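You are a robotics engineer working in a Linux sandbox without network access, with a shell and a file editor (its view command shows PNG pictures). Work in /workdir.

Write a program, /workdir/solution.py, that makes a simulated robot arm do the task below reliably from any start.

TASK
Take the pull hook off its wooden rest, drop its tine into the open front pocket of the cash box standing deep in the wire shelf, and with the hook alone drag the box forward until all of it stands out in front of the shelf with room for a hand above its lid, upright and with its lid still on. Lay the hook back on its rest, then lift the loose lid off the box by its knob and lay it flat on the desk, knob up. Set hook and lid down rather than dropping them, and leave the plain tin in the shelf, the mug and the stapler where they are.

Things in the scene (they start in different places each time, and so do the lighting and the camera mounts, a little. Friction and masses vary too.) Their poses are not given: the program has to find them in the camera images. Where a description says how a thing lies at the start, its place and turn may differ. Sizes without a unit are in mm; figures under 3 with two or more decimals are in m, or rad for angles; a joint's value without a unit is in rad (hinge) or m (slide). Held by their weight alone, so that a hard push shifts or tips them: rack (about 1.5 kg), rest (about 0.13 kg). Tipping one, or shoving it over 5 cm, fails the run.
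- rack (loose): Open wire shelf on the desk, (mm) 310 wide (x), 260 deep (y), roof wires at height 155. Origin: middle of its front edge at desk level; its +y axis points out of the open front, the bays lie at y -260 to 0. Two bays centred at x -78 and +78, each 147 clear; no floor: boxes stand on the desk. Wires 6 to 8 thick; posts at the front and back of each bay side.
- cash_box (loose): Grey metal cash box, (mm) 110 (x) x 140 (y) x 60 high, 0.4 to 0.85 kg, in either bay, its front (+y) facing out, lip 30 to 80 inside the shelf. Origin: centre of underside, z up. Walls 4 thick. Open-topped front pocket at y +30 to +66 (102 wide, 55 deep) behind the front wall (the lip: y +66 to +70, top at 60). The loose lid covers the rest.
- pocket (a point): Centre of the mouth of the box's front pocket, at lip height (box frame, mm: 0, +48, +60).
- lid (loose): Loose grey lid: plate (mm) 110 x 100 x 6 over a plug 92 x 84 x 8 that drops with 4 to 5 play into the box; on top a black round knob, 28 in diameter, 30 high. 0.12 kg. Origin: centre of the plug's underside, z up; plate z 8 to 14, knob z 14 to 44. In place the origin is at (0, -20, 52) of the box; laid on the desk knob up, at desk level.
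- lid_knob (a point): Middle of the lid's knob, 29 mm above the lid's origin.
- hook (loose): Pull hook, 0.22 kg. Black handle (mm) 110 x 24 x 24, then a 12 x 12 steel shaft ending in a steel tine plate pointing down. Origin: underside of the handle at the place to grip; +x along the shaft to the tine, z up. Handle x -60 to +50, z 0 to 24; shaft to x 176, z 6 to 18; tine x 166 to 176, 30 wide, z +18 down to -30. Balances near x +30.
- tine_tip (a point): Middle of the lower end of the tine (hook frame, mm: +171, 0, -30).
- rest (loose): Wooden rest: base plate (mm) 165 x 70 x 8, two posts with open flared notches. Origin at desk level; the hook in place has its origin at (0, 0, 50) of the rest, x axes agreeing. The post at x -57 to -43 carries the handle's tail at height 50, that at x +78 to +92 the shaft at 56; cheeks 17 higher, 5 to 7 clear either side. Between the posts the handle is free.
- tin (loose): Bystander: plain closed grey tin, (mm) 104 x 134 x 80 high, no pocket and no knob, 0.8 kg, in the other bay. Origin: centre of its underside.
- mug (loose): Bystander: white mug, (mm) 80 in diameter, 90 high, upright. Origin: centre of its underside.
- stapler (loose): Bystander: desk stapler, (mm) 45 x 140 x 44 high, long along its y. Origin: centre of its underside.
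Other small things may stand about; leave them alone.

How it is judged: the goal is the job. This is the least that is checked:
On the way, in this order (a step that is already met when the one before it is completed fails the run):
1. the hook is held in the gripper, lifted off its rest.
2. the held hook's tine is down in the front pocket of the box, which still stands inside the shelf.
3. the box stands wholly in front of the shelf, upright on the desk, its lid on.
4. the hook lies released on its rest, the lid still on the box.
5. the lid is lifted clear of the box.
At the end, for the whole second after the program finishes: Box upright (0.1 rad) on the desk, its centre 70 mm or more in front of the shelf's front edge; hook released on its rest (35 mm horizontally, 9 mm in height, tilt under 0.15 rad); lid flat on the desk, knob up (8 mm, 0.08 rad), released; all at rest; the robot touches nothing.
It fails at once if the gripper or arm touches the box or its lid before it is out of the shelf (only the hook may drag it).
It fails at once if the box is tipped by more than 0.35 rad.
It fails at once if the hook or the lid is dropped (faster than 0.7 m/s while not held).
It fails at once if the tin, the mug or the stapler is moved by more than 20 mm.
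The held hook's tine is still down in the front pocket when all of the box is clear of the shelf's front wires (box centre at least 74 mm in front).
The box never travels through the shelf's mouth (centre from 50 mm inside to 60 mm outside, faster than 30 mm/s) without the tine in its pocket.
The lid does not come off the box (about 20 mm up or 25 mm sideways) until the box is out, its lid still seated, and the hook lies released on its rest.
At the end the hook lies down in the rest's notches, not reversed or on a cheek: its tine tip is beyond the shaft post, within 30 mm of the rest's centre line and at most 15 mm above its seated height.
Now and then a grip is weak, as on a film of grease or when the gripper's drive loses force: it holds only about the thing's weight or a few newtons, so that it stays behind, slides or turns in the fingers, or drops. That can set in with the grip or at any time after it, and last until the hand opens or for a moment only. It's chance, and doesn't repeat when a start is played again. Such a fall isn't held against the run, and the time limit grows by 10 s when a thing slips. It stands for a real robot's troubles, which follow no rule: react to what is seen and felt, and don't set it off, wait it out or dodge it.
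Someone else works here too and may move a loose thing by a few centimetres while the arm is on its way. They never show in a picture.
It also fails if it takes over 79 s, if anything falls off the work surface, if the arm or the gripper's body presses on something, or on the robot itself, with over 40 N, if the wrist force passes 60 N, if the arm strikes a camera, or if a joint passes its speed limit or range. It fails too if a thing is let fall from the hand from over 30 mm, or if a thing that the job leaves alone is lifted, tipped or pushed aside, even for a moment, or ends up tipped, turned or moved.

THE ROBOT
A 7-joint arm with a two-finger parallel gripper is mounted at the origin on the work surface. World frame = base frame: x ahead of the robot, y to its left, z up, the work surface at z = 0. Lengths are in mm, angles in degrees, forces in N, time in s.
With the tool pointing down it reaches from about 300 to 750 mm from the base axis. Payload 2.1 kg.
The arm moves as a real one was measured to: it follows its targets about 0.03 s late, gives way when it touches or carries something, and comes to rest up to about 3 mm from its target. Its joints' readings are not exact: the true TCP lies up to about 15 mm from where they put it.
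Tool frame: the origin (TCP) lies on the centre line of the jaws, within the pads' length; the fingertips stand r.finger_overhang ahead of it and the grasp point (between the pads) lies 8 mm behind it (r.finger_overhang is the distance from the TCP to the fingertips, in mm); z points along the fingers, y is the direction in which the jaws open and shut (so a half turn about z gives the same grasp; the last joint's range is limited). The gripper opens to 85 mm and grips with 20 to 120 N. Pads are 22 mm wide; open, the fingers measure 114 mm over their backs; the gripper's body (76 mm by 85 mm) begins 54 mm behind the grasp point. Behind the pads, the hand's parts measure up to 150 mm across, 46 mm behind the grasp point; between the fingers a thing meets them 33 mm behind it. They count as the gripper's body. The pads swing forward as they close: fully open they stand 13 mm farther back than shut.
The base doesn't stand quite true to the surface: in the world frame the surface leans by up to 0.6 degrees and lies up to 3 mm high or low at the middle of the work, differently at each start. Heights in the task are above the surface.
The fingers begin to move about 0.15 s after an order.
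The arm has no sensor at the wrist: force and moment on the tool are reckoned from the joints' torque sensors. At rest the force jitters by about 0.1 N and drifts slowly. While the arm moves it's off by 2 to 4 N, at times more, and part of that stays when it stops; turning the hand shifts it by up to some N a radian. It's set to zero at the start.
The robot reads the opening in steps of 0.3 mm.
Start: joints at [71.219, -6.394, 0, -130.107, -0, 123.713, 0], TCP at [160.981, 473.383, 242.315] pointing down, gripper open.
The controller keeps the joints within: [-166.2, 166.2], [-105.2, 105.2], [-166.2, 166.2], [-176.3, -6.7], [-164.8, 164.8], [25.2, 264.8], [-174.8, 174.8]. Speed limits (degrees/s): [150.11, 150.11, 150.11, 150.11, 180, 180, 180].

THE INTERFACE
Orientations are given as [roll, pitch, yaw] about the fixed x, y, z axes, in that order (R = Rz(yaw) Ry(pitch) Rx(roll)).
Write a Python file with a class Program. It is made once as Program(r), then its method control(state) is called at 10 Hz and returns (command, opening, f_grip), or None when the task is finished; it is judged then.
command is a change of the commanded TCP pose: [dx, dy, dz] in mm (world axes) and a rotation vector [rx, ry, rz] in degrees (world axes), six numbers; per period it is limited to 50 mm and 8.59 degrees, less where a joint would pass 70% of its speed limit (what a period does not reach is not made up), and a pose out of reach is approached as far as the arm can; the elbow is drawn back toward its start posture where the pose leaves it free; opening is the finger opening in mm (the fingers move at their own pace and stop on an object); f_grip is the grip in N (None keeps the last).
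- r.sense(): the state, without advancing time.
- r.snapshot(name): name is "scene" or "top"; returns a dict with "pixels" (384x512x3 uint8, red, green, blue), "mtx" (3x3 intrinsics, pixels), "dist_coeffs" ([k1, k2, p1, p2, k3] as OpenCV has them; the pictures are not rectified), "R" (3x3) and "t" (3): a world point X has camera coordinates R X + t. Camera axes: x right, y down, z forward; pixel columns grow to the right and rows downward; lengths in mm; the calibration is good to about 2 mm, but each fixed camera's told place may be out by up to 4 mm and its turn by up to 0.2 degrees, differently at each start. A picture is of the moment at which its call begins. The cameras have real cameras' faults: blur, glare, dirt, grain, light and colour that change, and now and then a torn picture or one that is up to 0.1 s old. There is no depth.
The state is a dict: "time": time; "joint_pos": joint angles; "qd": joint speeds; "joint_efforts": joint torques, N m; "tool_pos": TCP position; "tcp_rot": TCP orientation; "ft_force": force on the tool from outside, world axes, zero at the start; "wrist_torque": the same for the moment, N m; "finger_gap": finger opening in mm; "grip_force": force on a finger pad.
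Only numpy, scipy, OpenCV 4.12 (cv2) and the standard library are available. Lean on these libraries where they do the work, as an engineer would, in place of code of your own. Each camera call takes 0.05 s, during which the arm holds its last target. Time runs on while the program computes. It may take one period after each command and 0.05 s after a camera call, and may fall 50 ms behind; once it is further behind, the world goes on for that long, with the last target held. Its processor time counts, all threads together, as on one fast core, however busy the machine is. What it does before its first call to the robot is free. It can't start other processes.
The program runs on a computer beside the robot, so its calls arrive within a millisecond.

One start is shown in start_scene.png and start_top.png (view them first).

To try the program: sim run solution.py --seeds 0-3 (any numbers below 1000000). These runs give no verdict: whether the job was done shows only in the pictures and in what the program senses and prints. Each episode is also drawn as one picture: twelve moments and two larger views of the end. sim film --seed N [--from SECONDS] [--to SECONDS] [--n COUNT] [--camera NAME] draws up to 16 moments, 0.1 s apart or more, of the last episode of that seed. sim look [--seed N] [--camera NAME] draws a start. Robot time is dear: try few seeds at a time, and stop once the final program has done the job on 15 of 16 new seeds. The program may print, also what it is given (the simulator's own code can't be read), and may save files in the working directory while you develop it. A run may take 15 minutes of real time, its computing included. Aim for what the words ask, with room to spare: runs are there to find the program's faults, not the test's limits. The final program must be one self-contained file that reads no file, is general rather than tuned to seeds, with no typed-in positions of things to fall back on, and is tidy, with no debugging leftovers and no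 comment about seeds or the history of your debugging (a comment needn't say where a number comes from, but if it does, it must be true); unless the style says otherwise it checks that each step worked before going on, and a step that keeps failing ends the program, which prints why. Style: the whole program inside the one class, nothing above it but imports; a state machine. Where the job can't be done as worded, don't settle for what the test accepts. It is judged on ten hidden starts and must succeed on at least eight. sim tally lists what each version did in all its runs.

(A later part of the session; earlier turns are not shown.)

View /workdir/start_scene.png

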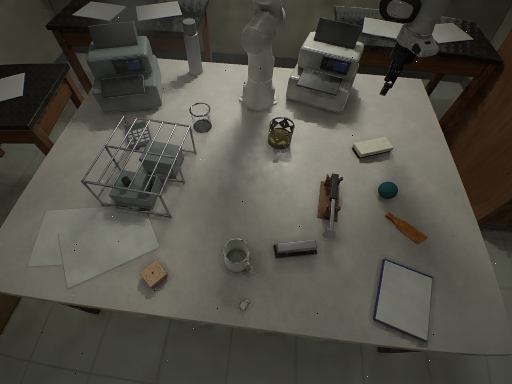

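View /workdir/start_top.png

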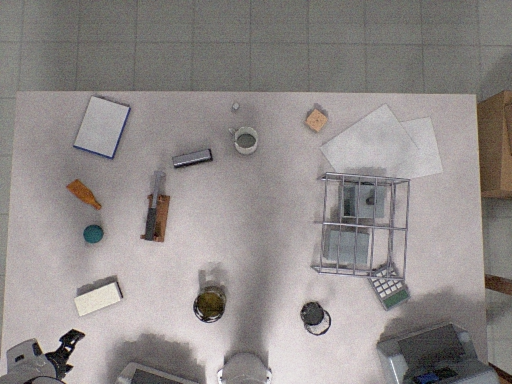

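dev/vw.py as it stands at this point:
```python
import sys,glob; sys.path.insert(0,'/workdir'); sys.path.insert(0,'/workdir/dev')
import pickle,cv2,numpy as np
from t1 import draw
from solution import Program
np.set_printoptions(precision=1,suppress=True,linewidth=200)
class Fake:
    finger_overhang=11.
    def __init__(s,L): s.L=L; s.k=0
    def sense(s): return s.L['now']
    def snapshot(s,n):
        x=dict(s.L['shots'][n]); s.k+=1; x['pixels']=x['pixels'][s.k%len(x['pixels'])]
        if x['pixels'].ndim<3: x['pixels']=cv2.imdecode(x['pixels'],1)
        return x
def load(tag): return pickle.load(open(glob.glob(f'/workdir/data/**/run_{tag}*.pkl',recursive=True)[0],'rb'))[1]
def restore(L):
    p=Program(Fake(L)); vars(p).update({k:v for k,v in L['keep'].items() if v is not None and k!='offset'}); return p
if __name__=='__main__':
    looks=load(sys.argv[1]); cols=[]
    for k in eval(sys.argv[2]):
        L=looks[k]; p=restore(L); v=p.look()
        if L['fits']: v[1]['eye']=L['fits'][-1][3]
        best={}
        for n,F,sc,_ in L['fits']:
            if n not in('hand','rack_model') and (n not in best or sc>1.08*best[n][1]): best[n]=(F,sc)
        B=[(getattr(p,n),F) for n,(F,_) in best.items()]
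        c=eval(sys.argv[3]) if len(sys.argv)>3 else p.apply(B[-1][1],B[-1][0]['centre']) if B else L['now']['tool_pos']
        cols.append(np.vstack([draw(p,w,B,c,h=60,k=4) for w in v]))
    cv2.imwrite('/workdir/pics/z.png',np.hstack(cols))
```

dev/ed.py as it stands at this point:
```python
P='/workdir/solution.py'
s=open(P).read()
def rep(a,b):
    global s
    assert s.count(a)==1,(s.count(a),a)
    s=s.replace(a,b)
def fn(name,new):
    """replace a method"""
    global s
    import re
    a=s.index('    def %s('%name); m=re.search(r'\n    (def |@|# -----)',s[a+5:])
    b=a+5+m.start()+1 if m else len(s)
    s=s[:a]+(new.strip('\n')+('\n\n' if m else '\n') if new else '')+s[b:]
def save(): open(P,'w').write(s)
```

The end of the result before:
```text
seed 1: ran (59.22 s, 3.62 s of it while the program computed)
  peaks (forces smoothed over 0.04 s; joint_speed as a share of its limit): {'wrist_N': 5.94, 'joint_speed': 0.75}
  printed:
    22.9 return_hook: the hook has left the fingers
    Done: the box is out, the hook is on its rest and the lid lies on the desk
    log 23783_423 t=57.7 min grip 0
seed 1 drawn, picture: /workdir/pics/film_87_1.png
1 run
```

```bash
cd /workdir && grep -A90 'seek_hook' data/run_23783*.txt | cut -c1-170 | head -90
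```

View /workdir/pics/film_87_1.png

```text
22.9 ==> seek_hook
  look 10 t=25.9
    box_model      0.69 [615.8   6.3  -0.   -0.    0.    4. ] d [ 0.7  0.7 -0.  -0.  -0.  -0.1] 
    rest_model     0.42 [421.6 402.7   0.   -0.   -0.    6.5] d [ 0.8  1.1  0.  -0.   0.  -0.1] 
    bar_model      0.10 [422.3 409.3  50.   -0.    0.    3.7] d [ 0.7  6.6 -0.  -0.   0.  -2.7] 
    bar_model      0.36 [452.5 253.3   8.6   0.1 -11.5 -10.3] d [ 1.5  0.6 -0.7  0.1  0.5 -0.3] 
    bar_model      0.36 [452.2 253.5   8.4   0.1 -11.4 -10.3] d [ 1.3  0.8 -0.9  0.2  0.5 -0.3] 
    bar_model      0.33 [456.8 248.3  27.6   0.5 -19.3 -11.6] d [-3.5  5.  -4.5  0.2 -1.4 -1.4] 
    bar_model      0.33 [456.9 248.2  27.8   0.5 -19.6 -11.6] d [-3.4  4.9 -4.3  0.2 -1.6 -1.4] 
    bar_model      0.29 [554.1 221.2  13.7   0.4  18.2 174. ] d [ 1.2 -1.7 -1.3  0.3 -0.3 -1.1] 
    bar_model      0.36 [449.6 255.2   0.5  -0.   -0.6  -8.3] d [-0.5  1.4 -0.  -0.   0.   2. ] 
    bar_model      0.36 [451.4 253.9   7.7  -0.1  -7.4  -9.6] d [-0.   0.3 -0.  -0.1  0.   0.7] 
25.9 ==> reach_hook
  look 11 t=28.9
    hand           0.56 [483.1 248.2  70.1 179.9 -23.4  -9.6] d [-2.2 -0.1 -2.  -0.  -0.  -0. ] off [-5.2  1.8 -7.5]
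    hook_model     0.31 [453.3 255.3   7.9   0.2  -7.4 -10.8] d [ 1.9  1.4  0.2  0.1 -0.  -1.2] 
  lower False short by -1.2 Fz [-1.1  1.2  0.2 -0.6  0.9  2.5 -1.1 -0.4 -0.2 -0.5 -0.2  0.8] 
  look 12 t=30.3
30.3 ==> grip_hook
30.8 ==> inspect_hook
  look 13 t=34.1
    hand           0.54 [ 488.5  251.2  150.3 -180.   -23.6   42. ] d [ 0.8  1.4  0.8  0.   0.  -0. ] off [-4.2  3.2 -6.6]
    hook_model     0.33 [460.2 225.4 137.6   0.2  -6.3  41.5] d [-2.6 -1.6 -2.2 -0.7  0.9 -0.6] 
    hook_model     0.33 [452.6 234.2 147.5  90.2  -2.8  41.1] d [-1.  -0.6 -4.1 -3.1  3.6 -0.9] 
    hook_model     0.30 [ 460.4  224.2  162.7 -179.8   -5.6   41.8] d [-0.  -0.7 -0.8 -1.2  1.4 -0.2] 
    hook_model     0.34 [466.4 216.1 148.1 -89.7  -7.   41.1] d [-3.2 -0.9 -3.5 -0.2  0.4 -1. ] 
34.1 ==> right_hook
  look 14 t=36.2
    hand           0.46 [456.4 406.9 143.1 179.8 -16.6   7.5] d [-0.7  0.1 -0.8  0.   0.  -0. ] off [-2.6  1.3 -6.4]
    hook_model     0.33 [415.1 388.4 143.  -90.1   0.7   4.9] d [-4.3 -2.3 -3.6 -0.1  0.7 -1.7] 
    rest_model     0.41 [421.4 403.1   0.   -0.   -0.    6.1] d [-0.2  0.4  0.  -0.  -0.  -0.4] 
  lower False short by -1.2 Fz [-6.6 -7.  -4.5 -3.9 -4.6 -6.3 -5.  -5.2 -6.  -5.4 -6.  -5.7] thing z 69.5
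  lower True short by 11.4 Fz [-5.  -5.7 -4.9 -5.7 -4.7 -4.  -6.  -4.4 -2.3 -0.3  1.2 -1.2] thing z 56.0
42.2 ==> seek_hook
  look 15 t=45.7
    box_model      0.69 [615.8   6.3  -0.   -0.    0.    3.9] d [-0.   0.   0.  -0.   0.  -0.1] 
    rest_model     0.33 [421.8 406.    0.   -0.   -0.   11.4] d [ 0.5  2.8 -0.  -0.   0.   5.3] 
    bar_model      0.40 [420.1 403.7  50.   -0.   -0.   13.4] d [-1.7 -2.3  0.  -0.   0.   2. ] 
    bar_model      0.41 [421.2 405.5  46.3   0.   -6.    9.6] d [ 2.2  2.1 -0.3  0.   0.  -0.4] 
    bar_model      0.36 [421.1 407.   40.3  -0.9 -17.5   5.5] d [ 7.7  0.4  0.2 -0.1  0.4  0.3] 
    bar_model      0.38 [416.3 415.9  25.2   1.3 -16.7   3.3] d [ 2.1 -0.7  7.1  0.4  1.3 -1.4] 
    bar_model      0.25 [319.7 426.3  17.1  -0.5 -19.7  -5.8] d [-5.7  0.2 -1.1  0.1 -1.8 -0.9] 
    bar_model      0.31 [411.4 410.8  34.6  -0.4  21.8 176.6] d [ 6.1  0.6 -2.4 -0.5  2.2  1.6] 
    bar_model      0.27 [416.2 420.6   0.5  -0.   -0.6  11.3] d [-3.9 15.3 -0.  -0.  -0.   1.7] 
    bar_model      0.26 [417.1 423.9   7.6   0.3  -7.4   7.3] d [-4.5 18.4 -0.2  0.3  0.  -2.3] 
    bar_model      0.28 [418.4 420.2  13.5   0.1  -5.4   8.4] d [-2.7 14.8 -0.   0.1  0.  -1.2] 
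    box_model      0.69 [615.8   6.3  -0.   -0.    0.    4. ] d [ 0.  -0.  -0.   0.   0.   0.1] 
45.7 ==> reach_lid
  look 16 t=48.4
    hand           0.54 [ 619.8  -13.5  132.4 -180.    -7.9  -83.9] d [ 2.   0.1 -2.2 -0.  -0.   0. ] off [-4.3  4.7 -7.1]
    box_model      0.60 [615.    5.6  -0.   -0.    0.    3.4] d [-0.8 -0.7 -0.  -0.   0.  -0.6] 
  lower False short by -1.1 Fz [ 1.   1.3 -0.2  2.2  2.9  1.3  1.1 -0.5  0.7  1.   1.6  1.8] 
50.3 ==> lift_lid
51.2 ==> lay_lid
  lower False short by -1.5 Fz [ 0.9  0.6  0.5 -1.  -0.9  1.1  0.7  0.5 -0.2 -0.2  0.2  0.1] thing z 26.5
  lower True short by 12.5 Fz [-0.2 -0.6 -0.8 -0.6  0.8 -0.4 -0.5  2.   3.4  6.4  6.7  3.9] thing z 0.5
  look 17 t=57.6
    lid_model      0.46 [614.5 184.8   0.    0.   -0.    4.3] d [-2.2 -4.8  0.   0.  -0.   0.4] 
57.6 ==> finish
57.7 ==> None
```

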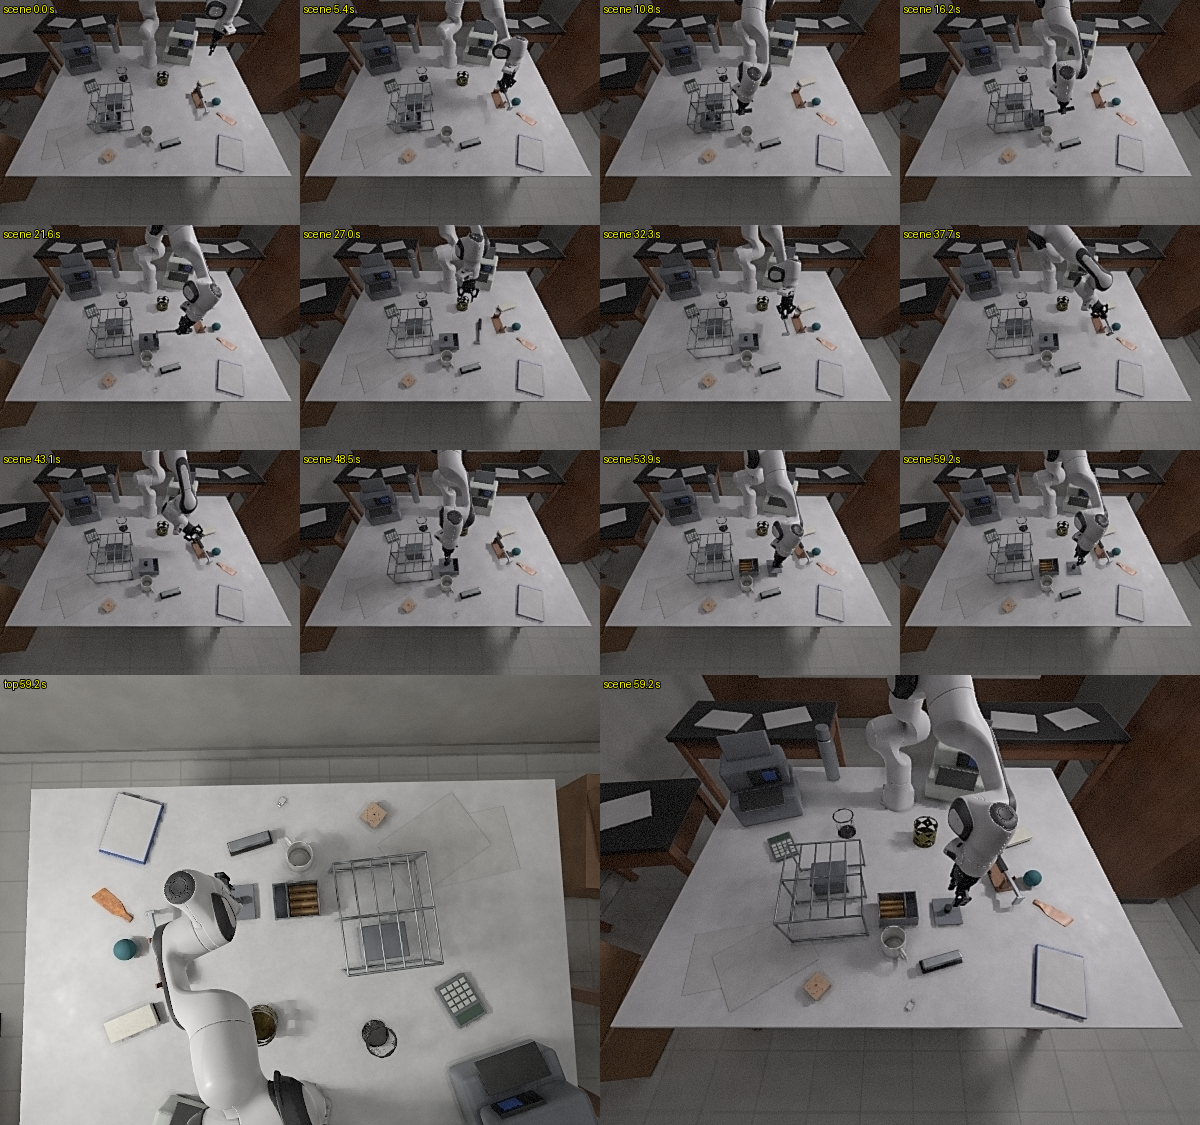

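```bash
cd /workdir && cat > dev/crop.py <<'E'
import pickle,cv2,numpy as np,sys,glob
log,looks=pickle.load(open(glob.glob(f'/workdir/data/**/run_{sys.argv[1]}*.pkl',recursive=True)[0],'rb'))
rows=[]
for k,P in eval(sys.argv[2]):
    row=[]
    for n in ('top','scene'):
        s=looks[k]['shots'][n]; im=cv2.imdecode(s['pixels'][0],1)[...,::-1]
        h=np.array(s['mtx'])@(np.array(s['R'])@P+s['t']); u,v=(h[:2]/h[2]).astype(int)
        im=cv2.copyMakeBorder(im,70,70,70,70,0)
        row.append(cv2.resize(im[v+10:v+130,u+10:u+130],None,fx=4,fy=4,interpolation=cv2.INTER_CUBIC))
    rows.append(np.vstack(row))
cv2.imwrite('/workdir/pics/z.png',np.hstack(rows))
E
python3 dev/crop.py 23783 '((10,(510,250,20)),(13,(510,270,150)),(14,(470,405,140)),(15,(470,405,60)))'
```

View /workdir/pics/z.png

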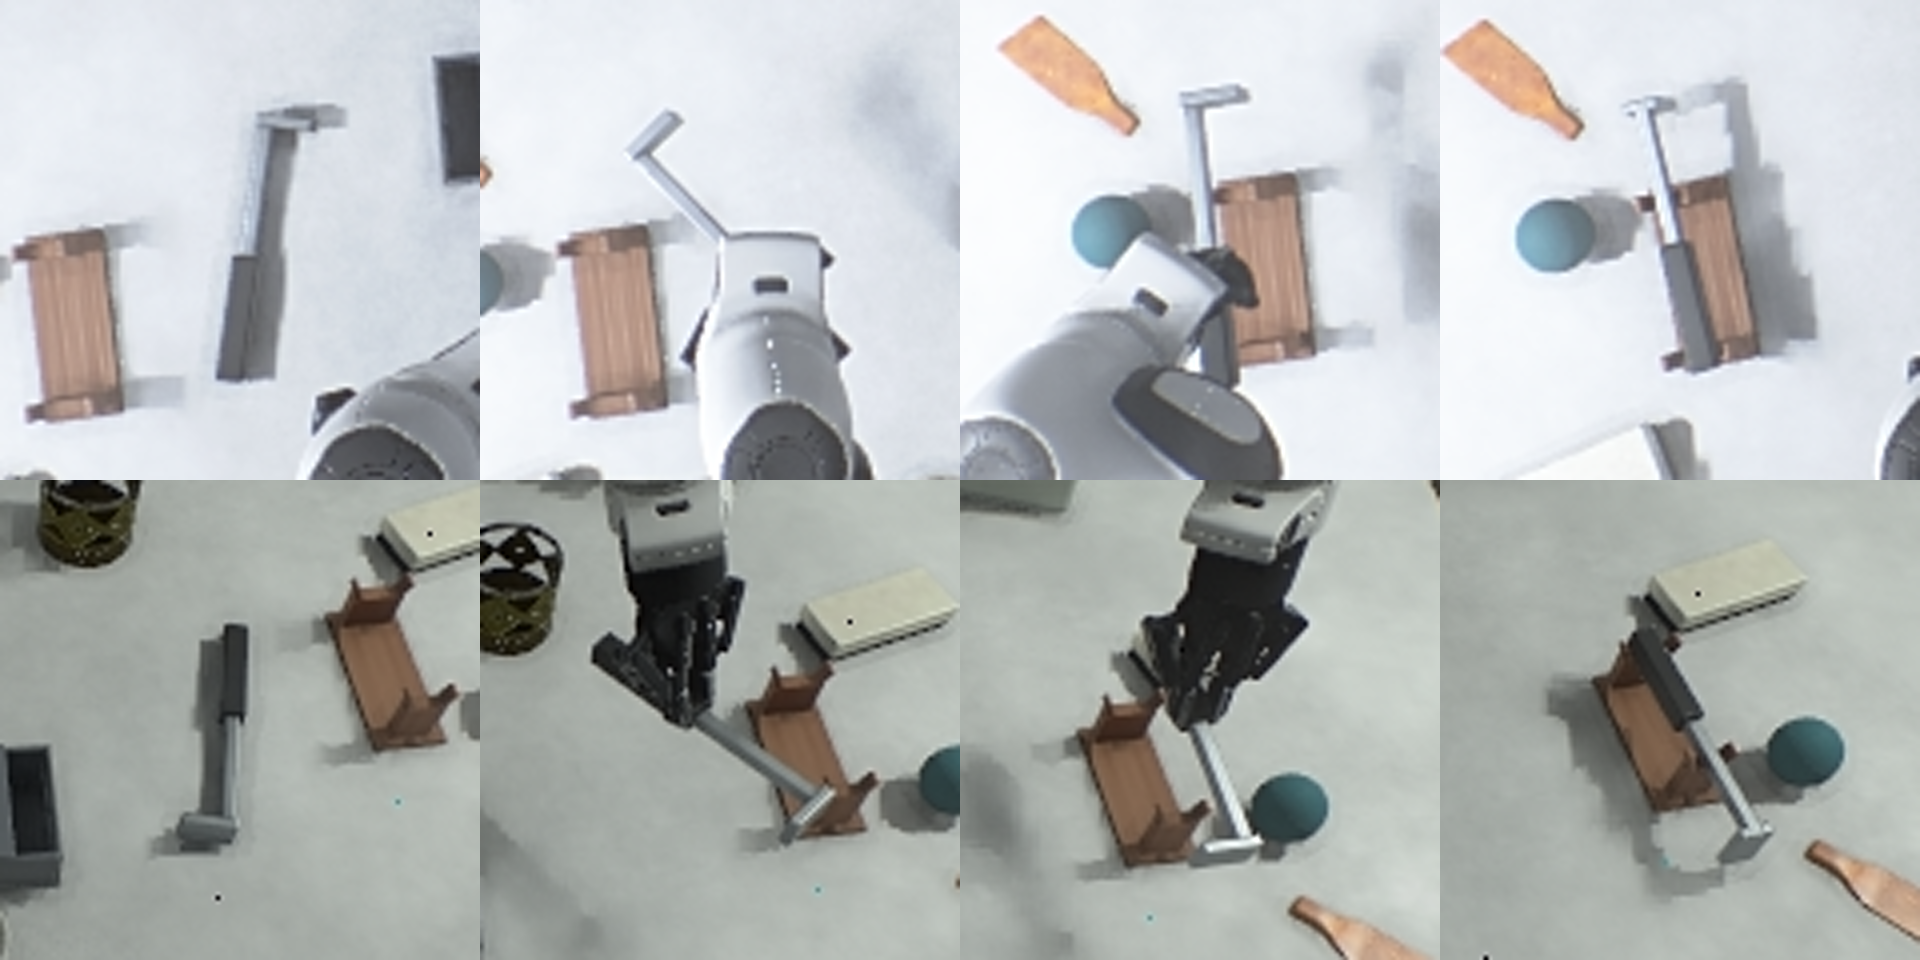

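```bash
cd /workdir && cat > dev/t8.py <<'E'
import sys; sys.path.insert(0,'/workdir/dev')
from vw import *
import glob,re
def shares(p,v,bar,level='sharp'):
    others=p.robot+p.scenery()+[(p.bar_model,bar)]
    out=[];out2=[]
    for roll in (0,90,-90,180):
        T=p.rolled(bar,roll)
        poses=p.nudge(T,np.eye(6)[0]*np.arange(-4,5,2)[:,None],np.zeros(3))
        s=0;e=0
        for w in v:
            ed=p.outline(w,p.tine_model,T,others); s=s+p.agreement(w,ed,poses,level); e+=ed[4].sum()
        out.append((s/(e+4)).max())
        out2.append(p.fit(v,p.tine_model,T,(3,2,2,0,0,0),others,40)[1])
    return np.array(out)*100,np.array(out2)*100
for tag,ks in (('23783',(10,13,14,15,2,3)),('6472',(10,13,14,2,3))):
  looks=load(tag)
  for k in ks:
    L=looks[k]; p=restore(L); v=p.look(); v[1]['eye']=L['fits'][-1][3]; p.now=L['now']
    p.robot=p.arm_bodies(p.now['joint_pos'])+[(p.hand_model(p.now['finger_gap']),p.hand())]
    c=[(sc,F) for n,F,sc,_ in L['fits'] if n in('hook_model','bar_model')]
    F=max(c,key=lambda f:f[0])[1]
    _,pitch,yaw=p.angles(F); bar=p.pose(*p.apply(F,(0,0,12)),yaw,pitch)@p.pose(z=-12)
    bar,sc=p.fit(v,p.bar_model,bar,(4,3,3,0,3,2),p.robot+p.scenery())
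    print(tag,k,L['keep']['state'],np.r_[bar[:3,3],p.angles(bar)],*shares(p,v,bar))
E
python3 dev/t8.py
```

```text
23783 10 seek_hook [451.4 254.3   5.8   0.   -8.2  -9.8] [20.   4.9 26.2 13.5] [26.8  7.1 29.4 14.7]
23783 13 inspect_hook [462.  227.1 137.5  -0.1  -6.1  41.7] [27.5  9.2 27.7 12.1] [29.8 14.2 26.4 14. ]
23783 14 right_hook [414.  400.9 132.1   0.    3.6   5.5] [26.2 21.8 28.1 18.7] [30.8 22.6 31.5 21.9]
23783 15 seek_hook [421.4 405.7  45.9   0.   -6.4   9.3] [22.4 13.1 17.9 21.8] [26.7 13.9 19.3 23.3]
Traceback (most recent call last):
  File "/workdir/dev/t8.py", line 22, in <module>
    F=max(c,key=lambda f:f[0])[1]
      ~~~^^^^^^^^^^^^^^^^^^^^^
ValueError: max() iterable argument is empty
```

```bash
cd /workdir && cat > dev/t8.py <<'E'
import sys; sys.path.insert(0,'/workdir/dev')
from vw import *
import glob,re
def shares(p,v,bar):
    others=p.robot+p.scenery()+[(p.bar_model,bar)]
    out=[]
    for roll in (0,90,-90,180):
        T=p.rolled(bar,roll)
        r=[]
        for w in v:
            ed=p.outline(w,p.tine_model,T,others)
            keep=ed[0][:,2]<-12
            ed=[e[keep] for e in ed]
            st=np.array([(x,y,z,0,0,0) for x in range(-4,5,2) for y in (-2,0,2) for z in (-2,0,2)],float)
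            poses=p.nudge(T,st,np.zeros(3))
            r.append((p.agreement(w,ed,poses,'sharp')/(ed[4].sum()+2)))
        out.append([r[0].max(),r[1].max(),np.minimum(*r).max()])
    return (np.array(out).T*100).round().astype(int)
for tag,ks in (('23783',(10,13,14,15)),('6472',(10,13,14,16,17,3,4,5,6))):
  looks=load(tag)
  for k in ks:
    L=looks[k]; p=restore(L); v=p.look(); v[1]['eye']=L['fits'][-1][3]; p.now=L['now']
    p.robot=p.arm_bodies(p.now['joint_pos'])+[(p.hand_model(p.now['finger_gap']),p.hand())]
    c=[(sc,F) for n,F,sc,_ in L['fits'] if n in('hook_model','bar_model')]
    if not c: continue
    F=max(c,key=lambda f:f[0])[1]
    _,pitch,yaw=p.angles(F); bar=p.pose(*p.apply(F,(0,0,12)),yaw,pitch)@p.pose(z=-12)
    bar,sc=p.fit(v,p.bar_model,bar,(4,3,3,0,3,2),p.robot+p.scenery())
    print(tag,k,L['keep']['state'],np.r_[bar[:3,3],p.angles(bar)],*shares(p,v,bar))
E
python3 dev/t8.py
```

```text
23783 10 seek_hook [451.4 254.3   5.8   0.   -8.2  -9.8] [26  1 31 13] [26  2 26 17] [26  1 22 11]
23783 13 inspect_hook [462.  227.1 137.5  -0.1  -6.1  41.7] [24  1 24  5] [31 18 34 10] [24  1 24  5]
23783 14 right_hook [414.  400.9 132.1   0.    3.6   5.5] [25  9 29 14] [28 34 28 19] [24  9 28 14]
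23783 15 seek_hook [421.4 405.7  45.9   0.   -6.4   9.3] [25  3 10 17] [30 15  7 32] [21  3  7 17]
6472 10 seek_hook [455.  264.7   6.7  -0.  -12.7  -5.4] [21  2 15 16] [24  4  5 18] [19  2  5 16]
6472 13 return_hook [408.9 402.  134.9  -0.   11.7   5.9] [ 5  7  1 25] [21 31 27 50] [ 5  7  1 25]
6472 14 return_hook [415.1 400.4  81.6  -0.1   2.8   3.8] [ 6 12  1 26] [13 33 20 32] [ 6 12  1 26]
6472 16 return_hook [414.7 399.8  82.5  -0.1   3.    4.2] [ 6 12  1 26] [13 34 19 30] [ 6 12  1 25]
6472 17 return_hook [418.3 404.2 135.1  -0.    0.1   5. ] [11 13  2 26] [17 30 26 24] [11 13  2 24]
6472 3 raise_hook [420.8 403.4 136.6   0.   -0.4   6.1] [38 14 11 11] [31 30 21 21] [31 14 11 11]
6472 4 face_box [598.4  96.9 135.2  -0.   -0.1 -82.8] [38  4  2 35] [51 28 12 20] [38  4  2 20]
6472 5 hook_box [620.1 -31.  109.8   0.    0.2 -83.9] [34 28 24 29] [40 28 22 24] [25 27 22 23]
6472 6 drag [618.2  37.7 112.2  -0.2  20.9 -86. ] [ 0 36 33 24] [ 0 38 34 24] [ 0 36 31 23]
```

```bash
cd /workdir && python3 - <<'E'
s=open('dev/t8.py').read()
a=s.index('def shares'); b=s.index('for tag')
s=s[:a]+'''def shares(p,v,bar):
    others=p.robot+[(p.bar_model,bar)]
    out=[]
    for w,f in zip(v,first):
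        c=p.project(w,p.apply(bar,(171,0,12))).round()
        px=(c+np.stack(np.meshgrid(*[np.arange(-24,25)]*2),-1).reshape(-1,2)).astype(int)
        d=np.abs(w['sharp']-f['sharp'])[px[:,1],px[:,0]].sum(1)
        F=np.clip(d/TH,0,1)-.5
        out.append([F[p.cast(w,px,[(p.tine_model,p.rolled(bar,r))]+others)[1]==0].sum() for r in (0,90,-90,180)])
    o=np.array(out).round().astype(int); return o[0],o[1],o.sum(0)
TH=float(sys.argv[1])
'''+s[b:].replace("  for k in ks:","  first=restore(looks[0]).look()\n  for k in ks:")
open('dev/t8.py','w').write(s)
E
python3 dev/t8.py .15; echo; python3 dev/t8.py .25
```

```text
23783 10 seek_hook [451.4 254.3   5.8   0.   -8.2  -9.8] [  9 -14  22  10] [ 27 -26  28  20] [ 36 -40  50  30]
23783 13 inspect_hook [462.  227.1 137.5  -0.1  -6.1  41.7] [ 7 -5  6 20] [19  8 39 25] [26  3 45 45]
23783 14 right_hook [414.  400.9 132.1   0.    3.6   5.5] [ 10 -15  16  -1] [21 11 39 31] [31 -4 55 30]
23783 15 seek_hook [421.4 405.7  45.9   0.   -6.4   9.3] [ 7 -8 13  3] [ 21 -14  23   2] [ 28 -22  36   5]
6472 10 seek_hook [455.  264.7   6.7  -0.  -12.7  -5.4] [12 -3 16 18] [ 38 -10  16  13] [ 50 -13  32  31]
6472 13 return_hook [408.9 402.  134.9  -0.   11.7   5.9] [10 -5 22 35] [ 8 15 18 28] [18 10 40 63]
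6472 14 return_hook [415.1 400.4  81.6  -0.1   2.8   3.8] [ 9  2 22 22] [ 11  18 -15  24] [20 20  7 46]
6472 16 return_hook [414.7 399.8  82.5  -0.1   3.    4.2] [ 9  4 22 23] [ 13  23 -11  20] [22 27 11 43]
6472 17 return_hook [418.3 404.2 135.1  -0.    0.1   5. ] [11  2 10 24] [ 1 29 12 42] [12 31 22 66]
6472 3 raise_hook [420.8 403.4 136.6   0.   -0.4   6.1] [ 12 -16   7  -5] [26 -1 19 26] [ 38 -17  26  21]
6472 4 face_box [598.4  96.9 135.2  -0.   -0.1 -82.8] [10 13 -6 21] [13 14 -6  6] [ 23  27 -12  27]
6472 5 hook_box [620.1 -31.  109.8   0.    0.2 -83.9] [14  9  8 23] [15 20 -2  8] [29 29  6 31]
6472 6 drag [618.2  37.7 112.2  -0.2  20.9 -86. ] [18 34 27 36] [15 22 29 38] [33 56 56 74]

23783 10 seek_hook [451.4 254.3   5.8   0.   -8.2  -9.8] [  7 -17  22   7] [ 24 -31  25   9] [ 31 -48  47  16]
23783 13 inspect_hook [462.  227.1 137.5  -0.1  -6.1  41.7] [  0 -11  -4  12] [15  3 37 19] [15 -8 33 31]
23783 14 right_hook [414.  400.9 132.1   0.    3.6   5.5] [  5 -19   5  -8] [14 -4 27 15] [ 19 -23  32   7]
23783 15 seek_hook [421.4 405.7  45.9   0.   -6.4   9.3] [  3 -12   7  -4] [ 14 -21  14 -12] [ 17 -33  21 -16]
6472 10 seek_hook [455.  264.7   6.7  -0.  -12.7  -5.4] [11 -7 14 15] [ 37 -17  13   0] [ 48 -24  27  15]
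6472 13 return_hook [408.9 402.  134.9  -0.   11.7   5.9] [ 5 -9 13 29] [ 1  4  9 17] [ 6 -5 22 46]
6472 14 return_hook [415.1 400.4  81.6  -0.1   2.8   3.8] [ 7 -2 17 16] [  7   9 -18  11] [14  7 -1 27]
6472 16 return_hook [414.7 399.8  82.5  -0.1   3.    4.2] [ 6  0 17 18] [  9  14 -15   8] [15 14  2 26]
6472 17 return_hook [418.3 404.2 135.1  -0.    0.1   5. ] [ 6 -2  4 19] [-11  18  -4  24] [-5 16  0 43]
6472 3 raise_hook [420.8 403.4 136.6   0.   -0.4   6.1] [  8 -19   1 -13] [ 16 -11   0  16] [ 24 -30   1   3]
6472 4 face_box [598.4  96.9 135.2  -0.   -0.1 -82.8] [10  4 -8 18] [11 13 -7  5] [ 21  17 -15  23]
6472 5 hook_box [620.1 -31.  109.8   0.    0.2 -83.9] [12  4  2 20] [14 12 -8 -1] [26 16 -6 19]
6472 6 drag [618.2  37.7 112.2  -0.2  20.9 -86. ] [16 33 25 36] [12 18 28 36] [28 51 53 72]
```

```bash
cd /workdir/dev && cat > e.py <<'E'
from ed import *
fn('inspect_hook','''
    def inspect_hook(self):
        """Hold up a hook that had fallen, away from its shadow, to see which way its tine points."""
        yield from self.move(self.pose(z=max(0., 150 - self.hand()[2, 3])) @ self.hand())
        views = yield from self.observe(self.carried())
        bar, _ = self.fit(views, self.bar_model, self.carried(), (6, 4, 4, 0, 4, 4), self.robot + self.scenery())
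        hook = self.find_tine(views, bar)
        self.grip = self.seat = np.linalg.inv(self.hand()) @ hook
        return "right_hook" if self.quarter_turns(hook) else "raise_hook"
''')
fn('find_tine','''
    def find_tine(self, views, bar):
        """Roll a bar's pose so that the tine's free end lies where the pictures show it."""
        _, pitch, yaw = self.angles(bar)
        bar = self.pose(*self.apply(bar, (0, 0, 12)), yaw, pitch) @ self.pose(z=-12)
        if self.in_pocket(bar):
            return bar
        others = self.robot + self.scenery() + [(self.bar_model, bar)]
        steps = np.array(list(itertools.product(range(-4, 5, 2), (-2, 0, 2), (-2, 0, 2), [0], [0], [0])), float)
        options, scores = [self.rolled(bar, roll) for roll in (0, 90, -90, 180)], np.zeros(4)
        for (k, T), view in itertools.product(enumerate(options), views):
            edges = self.outline(view, self.tine_model, T, others)
            edges = [e[edges[0][:, 2] < -12] for e in edges]
            poses = self.nudge(T, steps, np.zeros(3))
            scores[k] += self.agreement(view, edges, poses, "sharp").max() / (edges[4].sum() + 2)
        # The tine can point down only if there is room for it under the shaft; on the rest it mostly does.
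        scores[0] *= 0 if self.apply(bar, self.TIP)[2] < -14 else 1.5 if self.in_notches(bar) else 1
        return options[scores.argmax()]
''')
save()
E
python3 e.py; cd ..; cat > dev/t9.py <<'E'
import sys; sys.path.insert(0,'/workdir/dev')
from vw import *
import glob,re
for f in sorted(glob.glob('/workdir/data/run_*.pkl')+glob.glob('/workdir/data/inj/run_*.pkl')):
  looks=pickle.load(open(f,'rb'))[1]; out=[]
  for k,L in enumerate(looks):
    st=L['keep']['state']
    if st not in('raise_hook','return_hook','inspect_hook','right_hook') or L['keep']['held']!='hook' or not L['fits']: continue
    p=restore(L); v=p.look(); v[1]['eye']=L['fits'][-1][3]; p.now=L['now']
    p.robot=p.arm_bodies(p.now['joint_pos'])+[(p.hand_model(p.now['finger_gap']),p.hand())]
    if p.carried()[2,3]<120: continue
    bar,_=p.fit(v,p.bar_model,p.carried(),(6,4,4,0,4,4),p.robot+p.scenery())
    out.append('%d:%d/%d'%(k,p.quarter_turns(p.carried()),p.quarter_turns(p.find_tine(v,bar))))
  print(f[13:],out)
E
python3 dev/t9.py
```

```text
/inj/run_13988_460.pkl ['3:0/0', '7:0/0', '13:0/0']
/inj/run_13989_423.pkl ['3:0/0', '16:0/0']
/inj/run_13990_481.pkl ['3:0/0', '10:0/0', '16:0/0']
/inj/run_13991_515.pkl ['3:0/0', '6:0/0', '11:0/0', '17:0/0']
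/inj/run_26838_423.pkl ['3:0/0', '13:0/0']
/inj/run_26840_460.pkl ['3:0/0', '8:2/0']
/inj/run_26841_515.pkl ['3:0/0', '9:0/0']
/inj/run_26843_481.pkl ['3:0/0']
/run_23783_423.pkl ['3:0/0', '13:0/-1', '14:-1/0']
/run_6470_460.pkl ['3:0/0', '8:0/0', '14:0/0']
/run_6471_515.pkl ['3:0/0', '7:0/0', '13:0/0']
/run_6472_423.pkl ['3:0/0', '13:0/2', '15:0/2', '17:0/2']
```

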